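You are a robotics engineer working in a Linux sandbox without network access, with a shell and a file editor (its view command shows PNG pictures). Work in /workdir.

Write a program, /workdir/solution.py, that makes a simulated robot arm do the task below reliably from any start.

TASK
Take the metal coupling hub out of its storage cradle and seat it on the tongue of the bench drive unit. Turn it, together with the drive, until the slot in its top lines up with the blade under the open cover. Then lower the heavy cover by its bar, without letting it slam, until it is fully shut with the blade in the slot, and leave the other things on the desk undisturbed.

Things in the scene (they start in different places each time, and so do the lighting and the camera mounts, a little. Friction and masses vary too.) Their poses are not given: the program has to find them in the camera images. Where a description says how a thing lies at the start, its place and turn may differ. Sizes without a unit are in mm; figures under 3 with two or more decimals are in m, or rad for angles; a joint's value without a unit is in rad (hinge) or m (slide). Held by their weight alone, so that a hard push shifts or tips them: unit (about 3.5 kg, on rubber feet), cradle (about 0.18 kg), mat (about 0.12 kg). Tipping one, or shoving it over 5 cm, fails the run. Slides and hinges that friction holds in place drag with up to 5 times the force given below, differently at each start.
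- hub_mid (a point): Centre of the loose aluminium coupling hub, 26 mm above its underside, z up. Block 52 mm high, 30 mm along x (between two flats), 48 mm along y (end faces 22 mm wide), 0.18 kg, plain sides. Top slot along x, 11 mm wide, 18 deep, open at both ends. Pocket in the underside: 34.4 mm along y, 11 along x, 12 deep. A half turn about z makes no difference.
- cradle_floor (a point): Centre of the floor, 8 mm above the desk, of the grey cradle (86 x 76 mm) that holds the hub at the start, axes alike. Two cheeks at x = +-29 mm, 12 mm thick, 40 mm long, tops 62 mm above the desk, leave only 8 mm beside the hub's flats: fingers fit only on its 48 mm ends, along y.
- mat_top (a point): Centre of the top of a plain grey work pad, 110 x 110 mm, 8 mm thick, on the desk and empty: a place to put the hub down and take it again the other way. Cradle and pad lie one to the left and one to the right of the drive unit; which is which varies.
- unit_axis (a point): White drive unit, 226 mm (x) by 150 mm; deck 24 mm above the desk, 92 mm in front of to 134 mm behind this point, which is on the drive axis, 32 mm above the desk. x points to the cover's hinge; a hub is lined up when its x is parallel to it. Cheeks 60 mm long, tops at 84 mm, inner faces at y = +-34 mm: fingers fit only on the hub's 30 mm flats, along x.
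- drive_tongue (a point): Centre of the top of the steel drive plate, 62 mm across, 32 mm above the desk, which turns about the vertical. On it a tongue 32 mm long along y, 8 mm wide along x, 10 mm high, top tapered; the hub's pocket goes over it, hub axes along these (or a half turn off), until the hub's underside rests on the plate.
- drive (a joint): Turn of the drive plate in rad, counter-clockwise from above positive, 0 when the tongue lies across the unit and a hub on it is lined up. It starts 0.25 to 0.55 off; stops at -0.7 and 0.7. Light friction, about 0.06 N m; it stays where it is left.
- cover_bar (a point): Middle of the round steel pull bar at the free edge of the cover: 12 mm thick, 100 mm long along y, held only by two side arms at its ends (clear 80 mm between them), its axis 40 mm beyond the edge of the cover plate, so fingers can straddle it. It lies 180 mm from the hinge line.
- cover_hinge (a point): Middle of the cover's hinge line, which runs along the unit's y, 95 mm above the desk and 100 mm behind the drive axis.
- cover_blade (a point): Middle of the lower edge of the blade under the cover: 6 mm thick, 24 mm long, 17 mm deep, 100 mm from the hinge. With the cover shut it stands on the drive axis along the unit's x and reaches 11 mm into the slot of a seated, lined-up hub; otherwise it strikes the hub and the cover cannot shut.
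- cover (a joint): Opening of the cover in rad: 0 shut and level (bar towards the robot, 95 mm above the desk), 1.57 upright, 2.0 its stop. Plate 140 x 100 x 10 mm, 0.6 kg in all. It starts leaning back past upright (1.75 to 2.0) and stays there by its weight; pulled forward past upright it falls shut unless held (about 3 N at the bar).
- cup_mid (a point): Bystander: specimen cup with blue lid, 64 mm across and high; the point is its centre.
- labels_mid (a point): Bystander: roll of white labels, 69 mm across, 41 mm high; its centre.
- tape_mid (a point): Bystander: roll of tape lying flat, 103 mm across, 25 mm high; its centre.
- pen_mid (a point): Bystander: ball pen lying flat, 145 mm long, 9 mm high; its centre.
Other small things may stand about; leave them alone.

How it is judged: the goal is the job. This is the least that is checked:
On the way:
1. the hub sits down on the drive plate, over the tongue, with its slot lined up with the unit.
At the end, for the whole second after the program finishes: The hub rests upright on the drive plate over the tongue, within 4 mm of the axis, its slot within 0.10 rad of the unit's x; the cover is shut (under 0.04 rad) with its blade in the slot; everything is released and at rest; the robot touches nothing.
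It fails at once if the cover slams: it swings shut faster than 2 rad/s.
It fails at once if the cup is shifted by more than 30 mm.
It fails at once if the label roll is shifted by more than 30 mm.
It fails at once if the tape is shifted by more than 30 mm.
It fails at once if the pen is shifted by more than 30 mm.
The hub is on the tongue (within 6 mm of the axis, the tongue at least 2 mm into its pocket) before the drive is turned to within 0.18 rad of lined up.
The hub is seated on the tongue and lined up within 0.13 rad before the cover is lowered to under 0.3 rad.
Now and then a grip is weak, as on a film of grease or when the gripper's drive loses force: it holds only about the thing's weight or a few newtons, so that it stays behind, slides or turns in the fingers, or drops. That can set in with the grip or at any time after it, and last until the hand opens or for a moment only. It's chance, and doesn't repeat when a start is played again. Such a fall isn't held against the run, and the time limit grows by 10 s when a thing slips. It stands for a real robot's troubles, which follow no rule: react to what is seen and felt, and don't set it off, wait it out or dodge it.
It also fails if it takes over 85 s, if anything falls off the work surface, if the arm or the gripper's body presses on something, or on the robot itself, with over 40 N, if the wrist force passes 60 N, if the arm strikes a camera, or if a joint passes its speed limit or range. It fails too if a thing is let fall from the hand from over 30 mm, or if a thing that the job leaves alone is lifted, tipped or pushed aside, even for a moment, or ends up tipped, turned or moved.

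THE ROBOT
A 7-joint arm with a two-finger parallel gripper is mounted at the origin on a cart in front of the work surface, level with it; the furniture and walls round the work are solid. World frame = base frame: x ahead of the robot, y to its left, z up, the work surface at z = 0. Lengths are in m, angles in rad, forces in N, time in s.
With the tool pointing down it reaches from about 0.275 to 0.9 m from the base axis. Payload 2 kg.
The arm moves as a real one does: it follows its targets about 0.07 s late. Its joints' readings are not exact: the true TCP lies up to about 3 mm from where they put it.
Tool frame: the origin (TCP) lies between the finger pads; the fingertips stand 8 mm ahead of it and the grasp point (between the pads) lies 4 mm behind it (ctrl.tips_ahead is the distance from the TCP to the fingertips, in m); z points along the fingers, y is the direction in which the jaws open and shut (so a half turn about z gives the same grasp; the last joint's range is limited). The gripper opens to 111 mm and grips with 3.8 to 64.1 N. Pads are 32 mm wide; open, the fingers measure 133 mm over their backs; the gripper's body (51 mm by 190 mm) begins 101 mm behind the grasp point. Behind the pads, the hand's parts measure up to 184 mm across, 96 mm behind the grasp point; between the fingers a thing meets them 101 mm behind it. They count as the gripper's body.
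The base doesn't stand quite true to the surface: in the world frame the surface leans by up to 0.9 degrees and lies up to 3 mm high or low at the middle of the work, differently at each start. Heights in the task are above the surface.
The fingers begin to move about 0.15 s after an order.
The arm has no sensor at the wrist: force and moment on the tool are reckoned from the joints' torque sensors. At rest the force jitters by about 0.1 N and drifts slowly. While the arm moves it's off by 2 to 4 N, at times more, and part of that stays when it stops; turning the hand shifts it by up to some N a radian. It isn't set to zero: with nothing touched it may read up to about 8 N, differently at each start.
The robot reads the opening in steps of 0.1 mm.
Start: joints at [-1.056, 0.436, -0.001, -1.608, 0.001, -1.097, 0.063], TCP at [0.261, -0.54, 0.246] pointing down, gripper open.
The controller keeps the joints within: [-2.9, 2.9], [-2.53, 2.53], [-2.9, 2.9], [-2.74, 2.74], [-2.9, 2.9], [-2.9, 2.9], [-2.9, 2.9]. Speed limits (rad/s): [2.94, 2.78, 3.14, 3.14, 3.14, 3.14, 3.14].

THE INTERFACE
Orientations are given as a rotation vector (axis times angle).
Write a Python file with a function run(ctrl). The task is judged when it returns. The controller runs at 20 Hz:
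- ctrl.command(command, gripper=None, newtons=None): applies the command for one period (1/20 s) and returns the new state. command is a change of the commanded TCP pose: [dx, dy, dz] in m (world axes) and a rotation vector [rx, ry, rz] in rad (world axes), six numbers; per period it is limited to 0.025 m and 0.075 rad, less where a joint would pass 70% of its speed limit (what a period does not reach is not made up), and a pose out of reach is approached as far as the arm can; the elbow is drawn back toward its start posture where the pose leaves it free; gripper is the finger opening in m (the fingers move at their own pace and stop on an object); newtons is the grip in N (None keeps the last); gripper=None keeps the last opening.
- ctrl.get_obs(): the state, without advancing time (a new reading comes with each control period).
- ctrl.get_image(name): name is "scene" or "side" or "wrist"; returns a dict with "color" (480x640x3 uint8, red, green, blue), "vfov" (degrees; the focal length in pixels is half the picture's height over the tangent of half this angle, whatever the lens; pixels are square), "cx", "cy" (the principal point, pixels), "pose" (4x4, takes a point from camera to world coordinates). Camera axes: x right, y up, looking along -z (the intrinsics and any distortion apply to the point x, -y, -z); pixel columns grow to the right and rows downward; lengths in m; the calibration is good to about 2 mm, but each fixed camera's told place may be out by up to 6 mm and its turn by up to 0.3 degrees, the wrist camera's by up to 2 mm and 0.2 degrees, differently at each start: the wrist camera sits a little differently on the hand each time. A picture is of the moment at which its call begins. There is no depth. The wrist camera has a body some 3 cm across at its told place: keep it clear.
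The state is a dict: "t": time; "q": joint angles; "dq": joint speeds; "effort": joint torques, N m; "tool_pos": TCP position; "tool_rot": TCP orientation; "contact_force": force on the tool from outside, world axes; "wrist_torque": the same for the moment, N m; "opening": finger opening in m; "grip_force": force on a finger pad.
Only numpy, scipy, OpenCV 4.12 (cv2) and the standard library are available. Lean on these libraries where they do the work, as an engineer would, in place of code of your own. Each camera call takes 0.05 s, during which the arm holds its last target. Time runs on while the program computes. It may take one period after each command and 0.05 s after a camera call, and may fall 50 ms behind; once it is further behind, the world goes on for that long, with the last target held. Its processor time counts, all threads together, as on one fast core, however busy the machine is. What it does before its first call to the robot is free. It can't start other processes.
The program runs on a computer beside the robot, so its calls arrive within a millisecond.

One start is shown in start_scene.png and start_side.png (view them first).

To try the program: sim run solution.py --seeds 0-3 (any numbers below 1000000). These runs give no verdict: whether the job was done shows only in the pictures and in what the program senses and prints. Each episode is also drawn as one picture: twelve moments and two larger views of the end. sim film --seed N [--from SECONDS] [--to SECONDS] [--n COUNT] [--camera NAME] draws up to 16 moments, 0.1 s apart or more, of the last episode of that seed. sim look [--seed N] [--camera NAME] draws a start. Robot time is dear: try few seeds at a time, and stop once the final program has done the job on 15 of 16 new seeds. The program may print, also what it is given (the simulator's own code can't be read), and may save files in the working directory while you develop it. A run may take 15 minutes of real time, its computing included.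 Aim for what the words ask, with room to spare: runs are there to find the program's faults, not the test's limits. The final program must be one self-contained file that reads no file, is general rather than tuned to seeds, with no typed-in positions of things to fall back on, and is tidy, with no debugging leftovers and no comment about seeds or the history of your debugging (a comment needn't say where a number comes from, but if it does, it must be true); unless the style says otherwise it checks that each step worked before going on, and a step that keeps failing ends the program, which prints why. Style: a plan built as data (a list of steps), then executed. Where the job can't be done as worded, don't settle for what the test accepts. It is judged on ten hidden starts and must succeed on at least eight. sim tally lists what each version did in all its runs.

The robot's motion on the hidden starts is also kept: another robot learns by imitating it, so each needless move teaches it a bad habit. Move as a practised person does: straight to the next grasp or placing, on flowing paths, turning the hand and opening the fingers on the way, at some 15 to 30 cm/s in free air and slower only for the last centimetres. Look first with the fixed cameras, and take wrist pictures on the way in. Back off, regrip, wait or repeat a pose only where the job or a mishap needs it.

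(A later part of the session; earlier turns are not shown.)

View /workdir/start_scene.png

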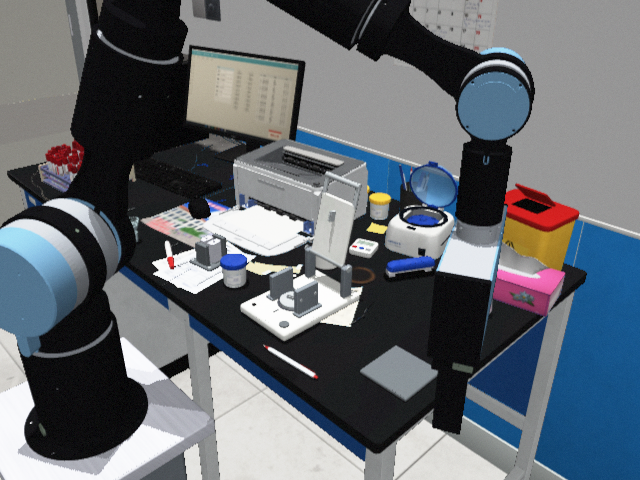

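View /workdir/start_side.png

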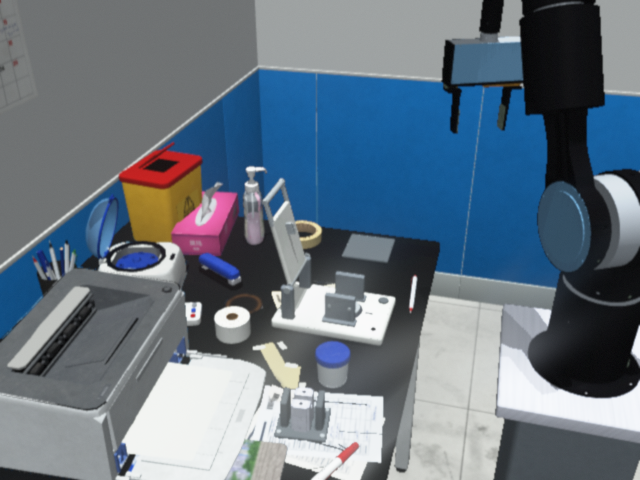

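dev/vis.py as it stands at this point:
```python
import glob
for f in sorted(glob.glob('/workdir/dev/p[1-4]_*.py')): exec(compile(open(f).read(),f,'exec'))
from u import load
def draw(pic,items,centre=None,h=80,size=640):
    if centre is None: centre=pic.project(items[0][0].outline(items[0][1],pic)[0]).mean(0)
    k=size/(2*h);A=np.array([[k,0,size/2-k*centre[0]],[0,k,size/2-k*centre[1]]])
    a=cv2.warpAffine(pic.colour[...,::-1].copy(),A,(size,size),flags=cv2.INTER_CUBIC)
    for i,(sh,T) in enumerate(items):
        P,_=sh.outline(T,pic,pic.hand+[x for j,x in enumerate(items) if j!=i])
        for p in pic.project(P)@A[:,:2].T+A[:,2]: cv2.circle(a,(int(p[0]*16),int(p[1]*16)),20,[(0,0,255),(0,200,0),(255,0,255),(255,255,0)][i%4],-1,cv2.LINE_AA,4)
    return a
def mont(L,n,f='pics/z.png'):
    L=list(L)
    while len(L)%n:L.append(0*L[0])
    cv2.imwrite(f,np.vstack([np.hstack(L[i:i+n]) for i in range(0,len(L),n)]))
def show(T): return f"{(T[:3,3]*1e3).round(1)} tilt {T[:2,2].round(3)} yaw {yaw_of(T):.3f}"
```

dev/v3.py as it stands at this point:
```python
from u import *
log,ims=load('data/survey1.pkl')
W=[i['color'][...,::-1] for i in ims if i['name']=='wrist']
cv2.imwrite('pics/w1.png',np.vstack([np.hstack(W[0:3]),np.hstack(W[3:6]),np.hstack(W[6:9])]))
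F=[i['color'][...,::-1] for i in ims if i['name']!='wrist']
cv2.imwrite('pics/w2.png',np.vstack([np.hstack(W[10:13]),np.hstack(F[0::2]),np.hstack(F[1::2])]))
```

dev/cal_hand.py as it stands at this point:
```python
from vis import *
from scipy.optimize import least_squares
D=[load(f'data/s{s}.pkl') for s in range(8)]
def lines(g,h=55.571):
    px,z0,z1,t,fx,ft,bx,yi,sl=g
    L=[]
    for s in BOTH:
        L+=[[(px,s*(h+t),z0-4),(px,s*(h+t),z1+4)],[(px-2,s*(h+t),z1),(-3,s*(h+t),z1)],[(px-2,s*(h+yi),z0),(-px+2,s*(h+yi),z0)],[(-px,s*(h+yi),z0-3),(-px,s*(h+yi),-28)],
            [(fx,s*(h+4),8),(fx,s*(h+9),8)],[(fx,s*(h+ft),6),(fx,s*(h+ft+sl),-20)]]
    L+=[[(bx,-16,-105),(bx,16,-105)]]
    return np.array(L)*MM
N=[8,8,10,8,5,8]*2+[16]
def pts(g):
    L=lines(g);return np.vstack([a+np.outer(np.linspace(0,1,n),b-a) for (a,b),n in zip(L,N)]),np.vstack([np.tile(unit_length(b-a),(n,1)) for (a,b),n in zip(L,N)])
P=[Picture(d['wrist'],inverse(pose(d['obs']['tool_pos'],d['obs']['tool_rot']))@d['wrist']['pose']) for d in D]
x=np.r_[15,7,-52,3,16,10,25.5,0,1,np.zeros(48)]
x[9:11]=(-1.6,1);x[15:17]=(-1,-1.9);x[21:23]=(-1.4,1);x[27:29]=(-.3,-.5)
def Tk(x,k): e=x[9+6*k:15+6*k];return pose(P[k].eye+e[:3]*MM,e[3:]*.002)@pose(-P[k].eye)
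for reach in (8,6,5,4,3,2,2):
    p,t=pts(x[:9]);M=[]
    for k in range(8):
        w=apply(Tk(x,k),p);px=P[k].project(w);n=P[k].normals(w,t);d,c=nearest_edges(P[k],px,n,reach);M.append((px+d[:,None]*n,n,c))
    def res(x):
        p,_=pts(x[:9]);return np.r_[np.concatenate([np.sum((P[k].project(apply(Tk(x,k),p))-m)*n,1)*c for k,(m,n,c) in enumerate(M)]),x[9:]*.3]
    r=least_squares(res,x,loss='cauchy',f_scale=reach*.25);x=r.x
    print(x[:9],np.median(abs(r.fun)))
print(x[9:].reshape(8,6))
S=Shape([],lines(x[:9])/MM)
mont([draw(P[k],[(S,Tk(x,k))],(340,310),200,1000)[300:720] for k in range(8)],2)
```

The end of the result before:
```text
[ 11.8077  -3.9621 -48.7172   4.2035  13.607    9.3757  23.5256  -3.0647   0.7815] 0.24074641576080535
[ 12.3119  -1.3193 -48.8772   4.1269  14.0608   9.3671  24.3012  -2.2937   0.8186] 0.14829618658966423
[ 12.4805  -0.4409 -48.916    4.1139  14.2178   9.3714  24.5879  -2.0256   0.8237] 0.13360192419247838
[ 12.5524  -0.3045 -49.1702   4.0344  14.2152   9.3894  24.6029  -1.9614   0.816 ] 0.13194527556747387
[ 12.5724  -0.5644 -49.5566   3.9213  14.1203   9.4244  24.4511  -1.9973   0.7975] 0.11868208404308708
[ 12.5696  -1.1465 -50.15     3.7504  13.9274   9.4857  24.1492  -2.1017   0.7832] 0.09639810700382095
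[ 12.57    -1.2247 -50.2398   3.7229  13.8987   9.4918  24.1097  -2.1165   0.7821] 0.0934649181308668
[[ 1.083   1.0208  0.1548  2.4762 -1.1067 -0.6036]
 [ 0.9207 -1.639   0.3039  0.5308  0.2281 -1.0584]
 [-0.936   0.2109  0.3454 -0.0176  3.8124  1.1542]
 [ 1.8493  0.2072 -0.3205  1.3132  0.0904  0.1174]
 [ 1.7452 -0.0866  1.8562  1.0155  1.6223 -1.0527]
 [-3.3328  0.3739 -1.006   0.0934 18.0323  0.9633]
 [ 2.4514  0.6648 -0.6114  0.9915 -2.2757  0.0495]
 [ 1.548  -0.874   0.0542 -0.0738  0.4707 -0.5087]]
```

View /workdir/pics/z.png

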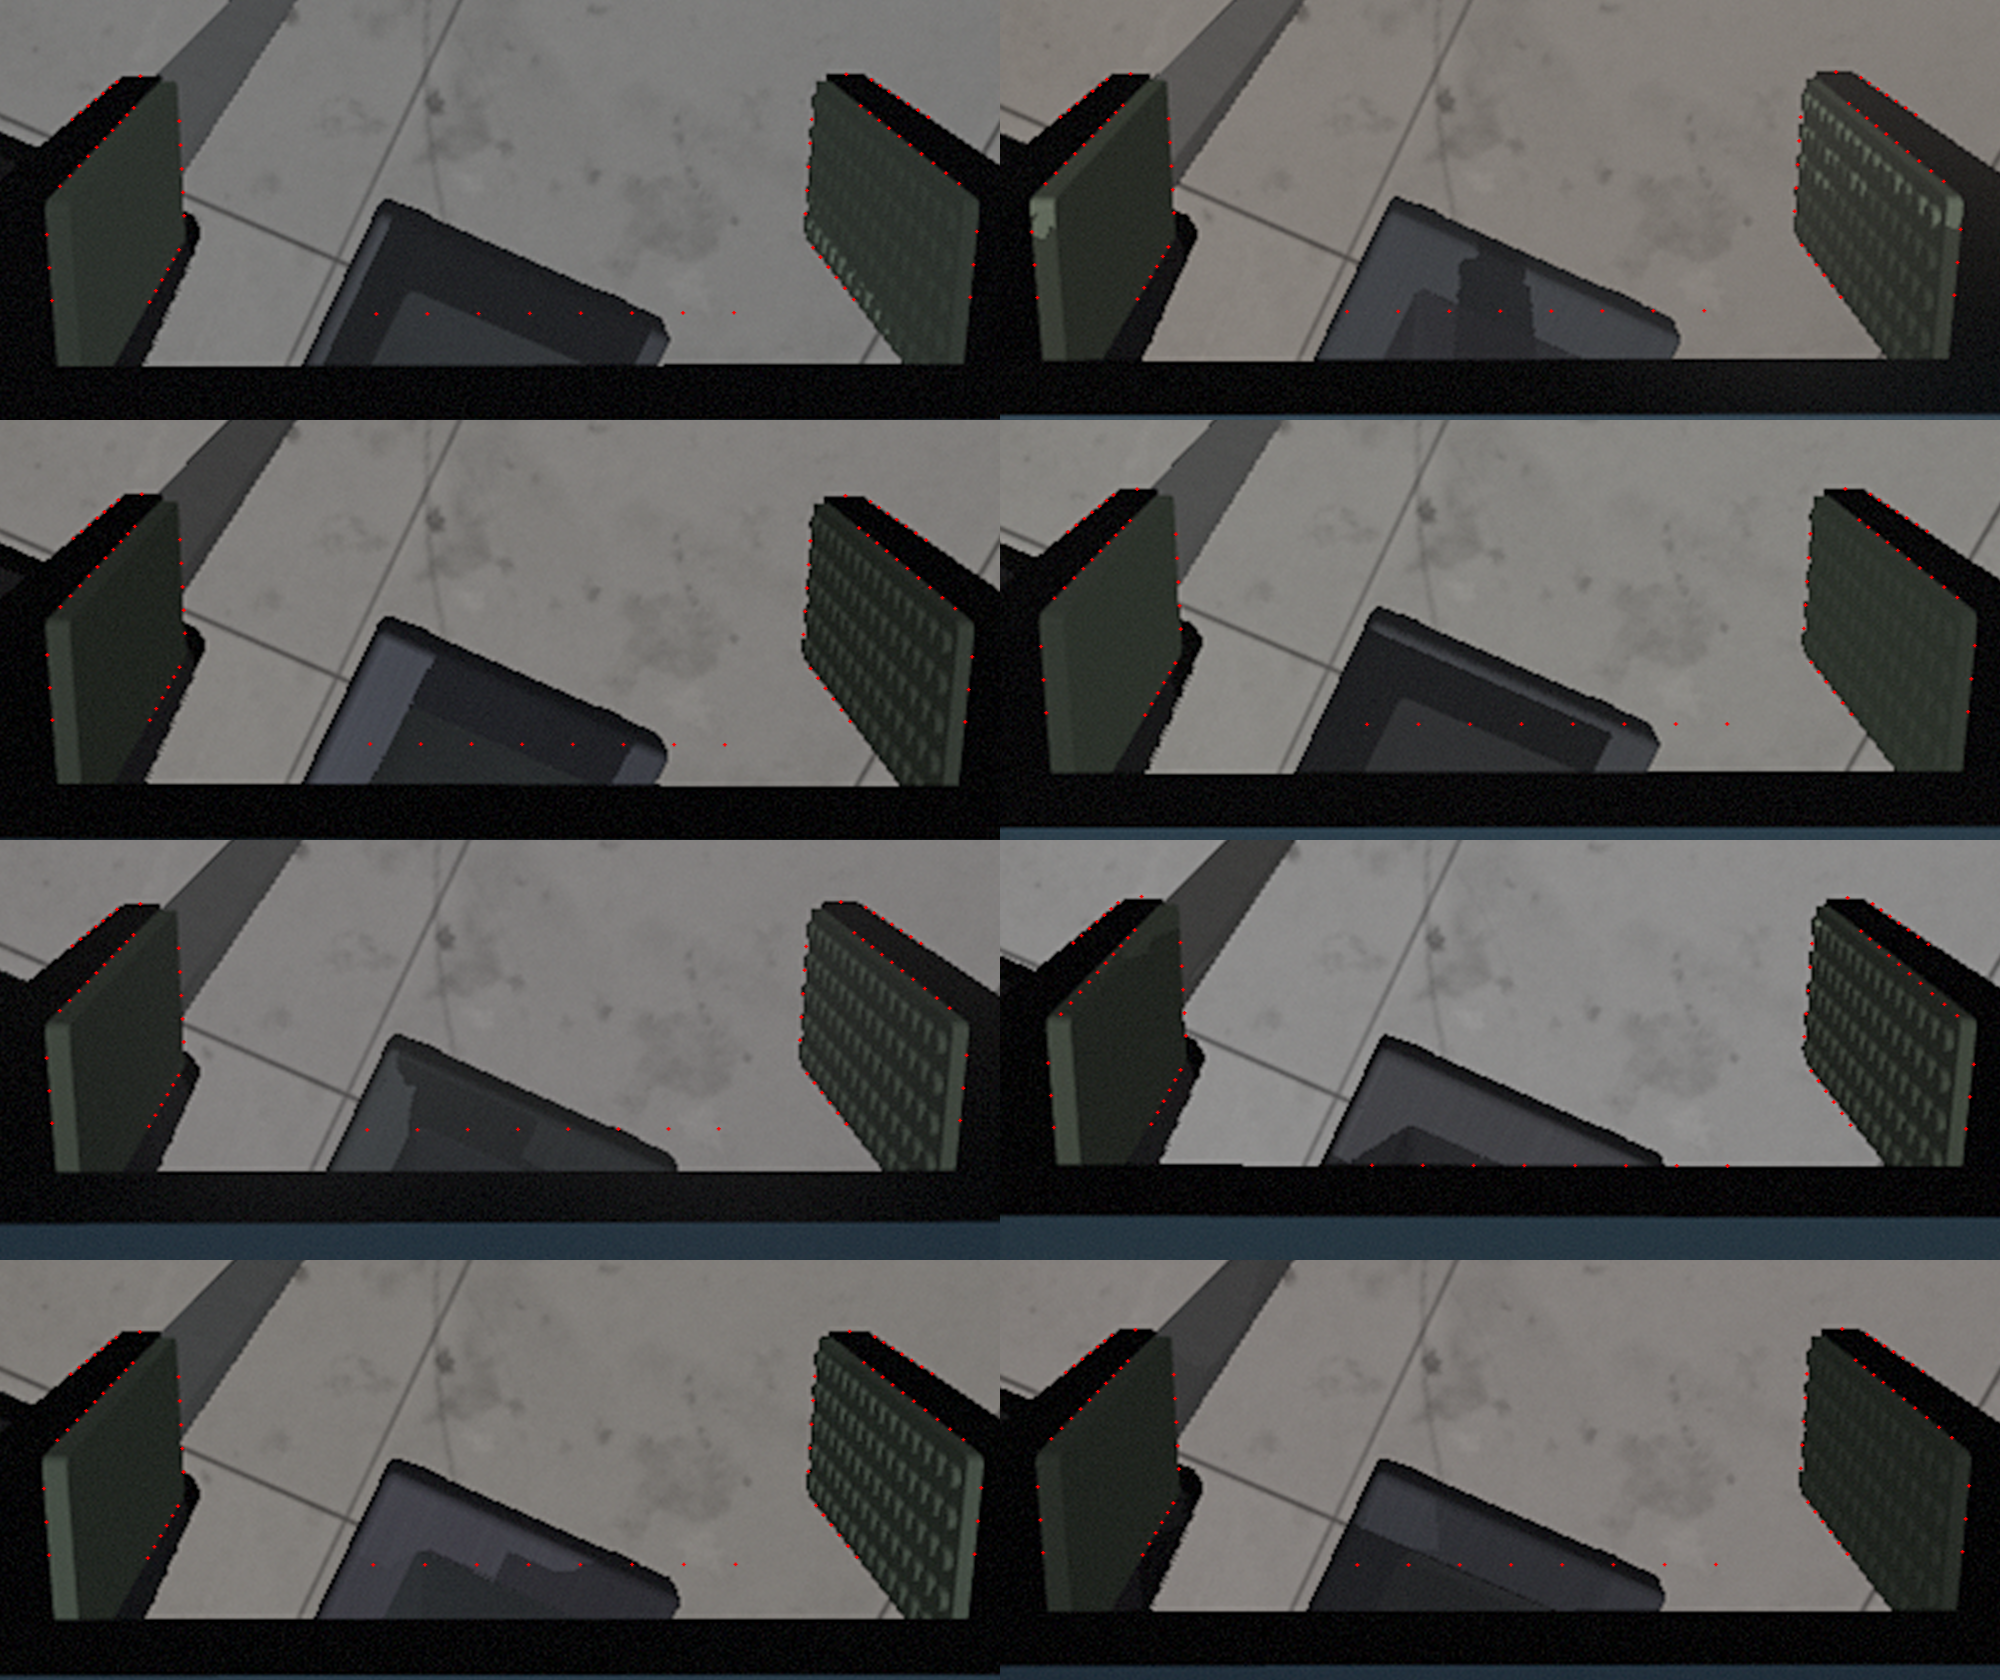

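```bash
cd /workdir; sed -i 's/x=np.r_\[15,7,-52,3,16,10,25.5,0,1/x=np.r_[14,6,-52,3,15,10,20,0,1/; s/loss=.cauchy.,f_scale=reach\*.25/loss="soft_l1",f_scale=reach*.2/' dev/cal_hand.py; python3 dev/cal_hand.py
cat > dev/t1.py <<'E'
from vis import *
import time
log,ims=load('data/survey1.pkl')
W=[i for i in ims if i['name']=='wrist']
FING=Shape([box(17,(-1,13),(-105,9))]);BODY=Shape([box(21.5,96,(-200,-104))])
def mk(w,e):
    o=w['obs'];T=pose(o['tool_pos'],o['tool_rot']);C=T@pose(-np.array(e)*MM)@inverse(T)@w['pose']
    return Picture(w,C,T,[(BODY,T)]+[(FING,T@pose(rotvec=a*EZ)@pose(EY*o['opening']/2)) for a in (0,np.pi)])
L=[]
for e in ((0,0,0),(.3,-1.9,0.3)):
  P=[mk(w,e) for w in W];L=[];print(e)
  for k in range(4):
    t=time.process_time()
    T,s=snap(P[k],FULL_CRADLE,pose((.425,-.305,.008),-.2*EZ),.016,.15,.002);t1=time.process_time()
    C,sc=fit([P[k]],CRADLE,T,[.005,.005,.005,0,0,.1],[(HUB,T)]);t2=time.process_time()
    H,sh=fit([P[k]],HUB,C,[.003,.003,.005,0,0,.1],[(CRADLE,C)])
    print(k,round(s,2),show(C),round(sc,2),'|',show(H),round(sh,2),round(t1-t,3),round(t2-t1,3))
    if k: L.append(draw(P[k],[(CRADLE,C),(HUB,H)]))
  for k in range(4,11):
    U,s=fit([P[k]],UNIT,pose((.538,-.1016,.034),.19*EZ),[.005,.005,.005,.01,.01,.1])
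    print(k,show(U),round(s,2))
    cv=max((fit([P[k]],COVER,U@pose((.1,0,.063),a*EY),[0,0,0,0,.1,0],[(UNIT,U)]) for a in np.arange(1.75,2.01,.03)),key=lambda r:r[1]);print('    cover',Rotation.from_matrix((inverse(U)@cv[0])[:3,:3]).as_rotvec()[1],cv[1])
    if k!=9:L.append(draw(P[k],[(UNIT,U),(COVER,cv[0])],h=200))
mont(L,3)
E
python3 dev/t1.py
```

View /workdir/pics/z.png

```text
[ 10.8825  -7.2686 -47.0096   4.7847  13.4619   9.2488  17.5872  -4.1985   0.7014] 0.3468135048460581
[ 10.7703  -7.4736 -46.507    4.9741  13.4059   9.2506  17.6424  -4.324    0.7494] 0.29801301463946483
[ 11.7505  -3.0432 -47.5229   4.488   13.9996   9.2198  18.2383  -2.9883   0.7214] 0.22298245233408737
[ 12.4076   0.0383 -48.0565   4.24    14.4497   9.2082  18.7308  -2.0552   0.714 ] 0.1571215450082664
[ 12.4702   0.1034 -48.2966   4.1729  14.4251   9.2369  18.7532  -2.0031   0.7138] 0.13756210608787028
[ 12.4991  -0.1041 -48.6727   4.06    14.3311   9.2731  18.6768  -2.0248   0.7066] 0.12828406969256553
[ 12.5062  -0.1129 -48.7308   4.0365  14.3194   9.2712  18.6743  -2.0281   0.7095] 0.1327248374053835
[[ 0.5855  1.1799 -0.7726  2.7668 -0.2996 -0.4427]
 [ 0.5972 -1.5646 -0.537   0.6052  0.5412 -0.9395]
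 [-0.2397  0.3308 -0.0789  0.1395  1.2686  1.3802]
 [ 1.5384  0.3505 -1.1621  1.5667  0.362   0.2718]
 [-1.8447 -0.034  -0.2063  0.9984 10.8688 -0.9833]
 [-0.8327  0.6358 -1.0069  0.8609 10.7807  0.7609]
 [ 4.6264  0.8212 -0.4139  1.2457 -8.8491  0.3256]
 [ 4.749  -0.8045  0.6484 -0.0314 -8.9785 -0.2847]]
(0, 0, 0)
0 0.52 [ 424.9 -302.9    7. ] tilt [ 0. -0.] yaw -0.218 0.83 | [ 426.5 -304.    11.4] tilt [ 0. -0.] yaw -0.245 0.73 0.018 0.014
1 0.43 [ 424.9 -303.5    7.6] tilt [ 0. -0.] yaw -0.219 0.84 | [ 426.3 -304.6   10. ] tilt [ 0. -0.] yaw -0.245 0.69 0.046 0.002
2 0.57 [ 425.4 -303.1    8.5] tilt [ 0. -0.] yaw -0.218 0.91 | [ 426.2 -304.     9.9] tilt [ 0. -0.] yaw -0.248 0.92 0.045 0.002
3 0.63 [ 428.5 -304.8    8.2] tilt [ 0. -0.] yaw -0.217 0.91 | [ 429.1 -305.7    9.7] tilt [ 0. -0.] yaw -0.246 0.93 0.046 0.002
4 [ 536.7 -100.9   31.9] tilt [ 0.01  -0.006] yaw 0.194 0.74
    cover 1.6994429400589637 0.4138503092176774
5 [ 537.1 -101.4   31.8] tilt [ 0.013 -0.004] yaw 0.193 0.69
    cover 1.622004606600385 0.4531995399909861
6 [ 539.6 -101.9   30.9] tilt [ 0.01  -0.001] yaw 0.194 0.68
    cover 1.7005008942587703 0.4142351324359576
7 [ 539.5 -100.8   31.7] tilt [ 0.007 -0.004] yaw 0.194 0.78
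    cover 1.8026805097841894 0.6138808644304039
8 [ 540.4 -103.    33.8] tilt [ 0.008 -0.007] yaw 0.195 0.75
    cover 1.7969458772395244 0.6366967951956516
9 [ 540.3 -102.1   31.7] tilt [0.004 0.003] yaw 0.195 0.63
    cover 1.8317064260288736 0.6740464396395925
10 [ 541.1 -102.6   32.9] tilt [0.007 0.005] yaw 0.193 0.65
    cover 1.823632986092455 0.5507501128013246
(0.3, -1.9, 0.3)
0 0.54 [ 424.3 -304.7    7.3] tilt [ 0. -0.] yaw -0.218 0.83 | [ 425.9 -305.8   11.7] tilt [ 0. -0.] yaw -0.245 0.72 0.012 0.014
1 0.41 [ 424.2 -305.3    7.9] tilt [ 0. -0.] yaw -0.219 0.84 | [ 425.7 -306.4   10.3] tilt [ 0. -0.] yaw -0.245 0.69 0.032 0.014
2 0.61 [ 424.7 -304.9    8.7] tilt [ 0. -0.] yaw -0.218 0.92 | [ 425.5 -305.8   10.2] tilt [ 0. -0.] yaw -0.248 0.92 0.032 0.002
3 0.63 [ 426.7 -304.2    8.7] tilt [ 0. -0.] yaw -0.217 0.91 | [ 427.3 -305.2   10.1] tilt [0. 0.] yaw -0.246 0.93 0.032 0.014
4 [ 536.9 -102.8   32.3] tilt [ 0.01  -0.005] yaw 0.195 0.75
    cover 1.6857037249881235 0.4488270092341635
5 [ 537.2 -103.3   32.1] tilt [ 0.014 -0.005] yaw 0.193 0.69
    cover 1.6094999567419515 0.4481501991257948
6 [ 537.7 -102.    31.2] tilt [ 0.01  -0.001] yaw 0.194 0.68
    cover 1.689291975473742 0.43001184860865277
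7 [ 537.6 -100.9   32. ] tilt [ 0.007 -0.004] yaw 0.194 0.78
    cover 1.8025317310527083 0.6101890830917561
8 [ 538.2 -103.    33.4] tilt [ 0.009 -0.006] yaw 0.196 0.75
    cover 1.7967401766063922 0.6288689234578568
9 [ 538.3 -102.2   31.6] tilt [0.005 0.002] yaw 0.195 0.63
    cover 1.8266427528894342 0.675219144861577
10 [ 539.1 -102.7   32.5] tilt [0.007 0.004] yaw 0.193 0.65
    cover 1.820681947547682 0.5508839996648021
```

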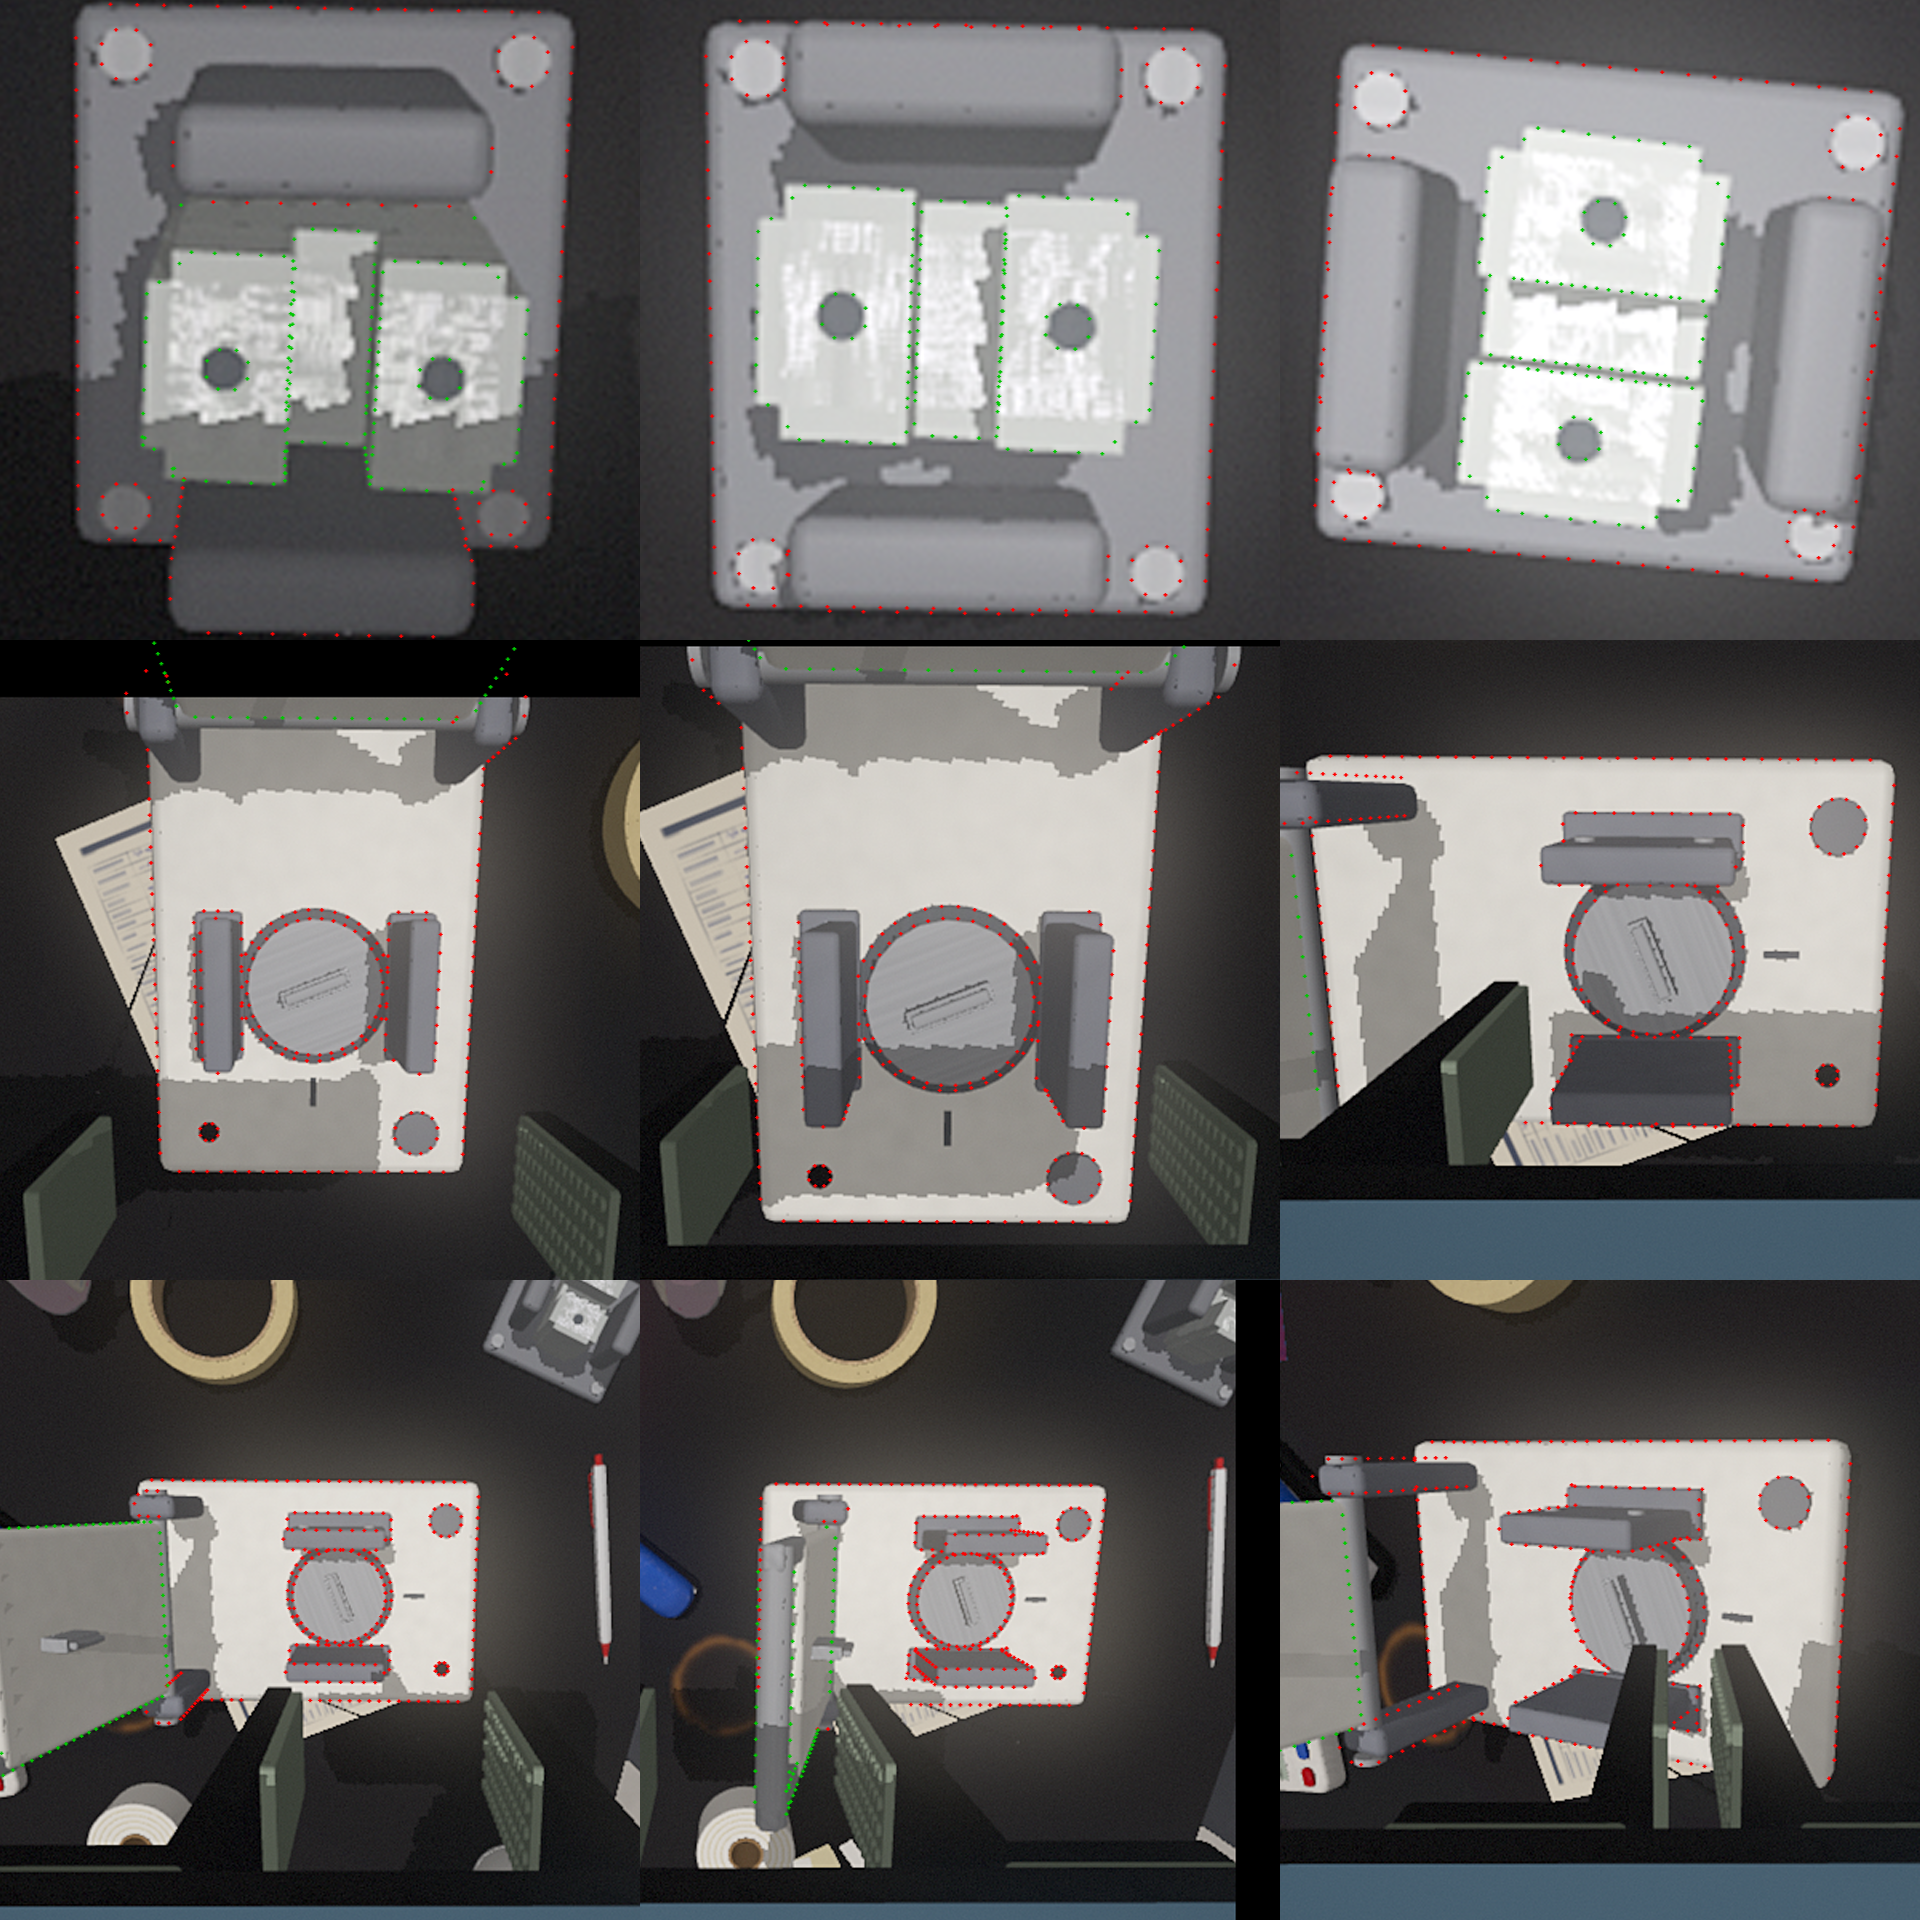

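```bash
cd /workdir; python3 - <<'E'
s=open('dev/cal_hand.py').read()
s=s.replace("x[9:11]=(-1.6,1);x[15:17]=(-1,-1.9);x[21:23]=(-1.4,1);x[27:29]=(-.3,-.5)","""x[:9]=[13.7,5,-50,3.3,15,9.4,19.3,-.6,.8]
rows=np.array([360.5+np.diff(p.smooth[360:385,420:460].mean((1,2))).argmin() for p in P]);print(rows)
x[9::6]=-(rows-rows.mean())*.2;x[10::6]=[.3,-1.8,.3,-.2,-.3,.4,.4,-.8]
from scipy.optimize import brentq
x[6]=brentq(lambda b:P[0].project(np.array([b,0,-105])*MM)[1]-rows.mean(),10,30);print(x[6])""").replace("(8,6,5,4,3,2,2)","(4,4,3,3,2,2)").replace("x[9:]*.3]","x[9:]*np.tile([.2,.2,.2,.3,.3,.3],8)]")
open('dev/cal_hand.py','w').write(s)
E
python3 dev/cal_hand.py
```

```text
[375.5 373.5 376.5 370.5 362.5 360.5 373.5 370.5]
21.818929122250427
[ 12.5326  -1.9341 -50.919    3.4253  13.647    9.4938  19.7676  -2.3558   0.6937] 0.10236136106201596
[ 12.5426  -1.9874 -51.0018   3.3974  13.6189   9.4924  19.7511  -2.3609   0.701 ] 0.08777011456647871
[ 12.5523  -1.96   -51.0088   3.3908  13.6232   9.4911  19.7557  -2.3499   0.7007] 0.08381553560839952
[ 12.5536  -1.9464 -51.0022   3.393   13.6264   9.4915  19.759   -2.3467   0.7004] 0.08303416144710006
[ 12.5595  -1.9427 -50.9965   3.3855  13.6319   9.4844  19.7673  -2.3416   0.6984] 0.08232698049067136
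[ 12.56    -1.9557 -51.0139   3.3796  13.6254   9.4865  19.7611  -2.3447   0.6977] 0.08270719127336743
[[ 0.864   0.9068 -0.1184  2.3545  0.3456 -0.7823]
 [ 1.1325 -1.7741  0.2256  0.2479  0.4793 -1.1318]
 [ 0.2987  0.0438  0.6787 -0.4314  1.2261  1.211 ]
 [ 2.1867  0.1078 -0.3442  1.1954 -0.0115 -0.0039]
 [ 2.7219 -0.2851  2.1148  0.5161 -0.2535 -1.0168]
 [ 3.6525  0.3822  1.2619  0.3404 -0.1202  0.7548]
 [ 1.9264  0.5742 -0.9911  0.9456  0.02   -0.1471]
 [ 2.0235 -1.02    0.0977 -0.3784 -0.0172 -0.5649]]
```

```bash
cd /workdir; python3 - <<'E'
s=open('dev/cal_hand.py').read()
s=s.replace("px,z0,z1,t,fx,ft,bx,yi,sl=g","px,z0,z1,t,fx,ft,bx,pb,sl=g;yi=0").replace("[(-px,s*(h+yi),z0-3),(-px,s*(h+yi),-28)]","[(-pb,s*(h+yi),z0-3),(-pb,s*(h+yi),-22)]").replace("19.3,-.6,.8]","19.3,14,.8]").replace(",8)]",",8),5*x[9:].reshape(8,6).mean(0)]")
open('dev/cal_hand.py','w').write(s)
E
python3 dev/cal_hand.py
```

```text
[375.5 373.5 376.5 370.5 362.5 360.5 373.5 370.5]
21.818929122250427
Traceback (most recent call last):
  File "/workdir/dev/cal_hand.py", line 24, in <module>
    p,t=pts(x[:9]);M=[]
        ~~~^^^^^^^
  File "/workdir/dev/cal_hand.py", line 14, in pts
    L=lines(g);return np.vstack([a+np.outer(np.linspace(0,1,n),b-a) for (a,b),n in zip(L,N)]),np.vstack([np.tile(unit_length(b-a),(n,1)) for (a,b),n in zip(L,N)])
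  File "/workdir/dev/cal_hand.py", line 11, in lines
    return np.array(L)*MM
           ~~~~~~~~^^^
ValueError: setting an array element with a sequence. The requested array has an inhomogeneous shape after 1 dimensions. The detected shape was (13,) + inhomogeneous part.
```

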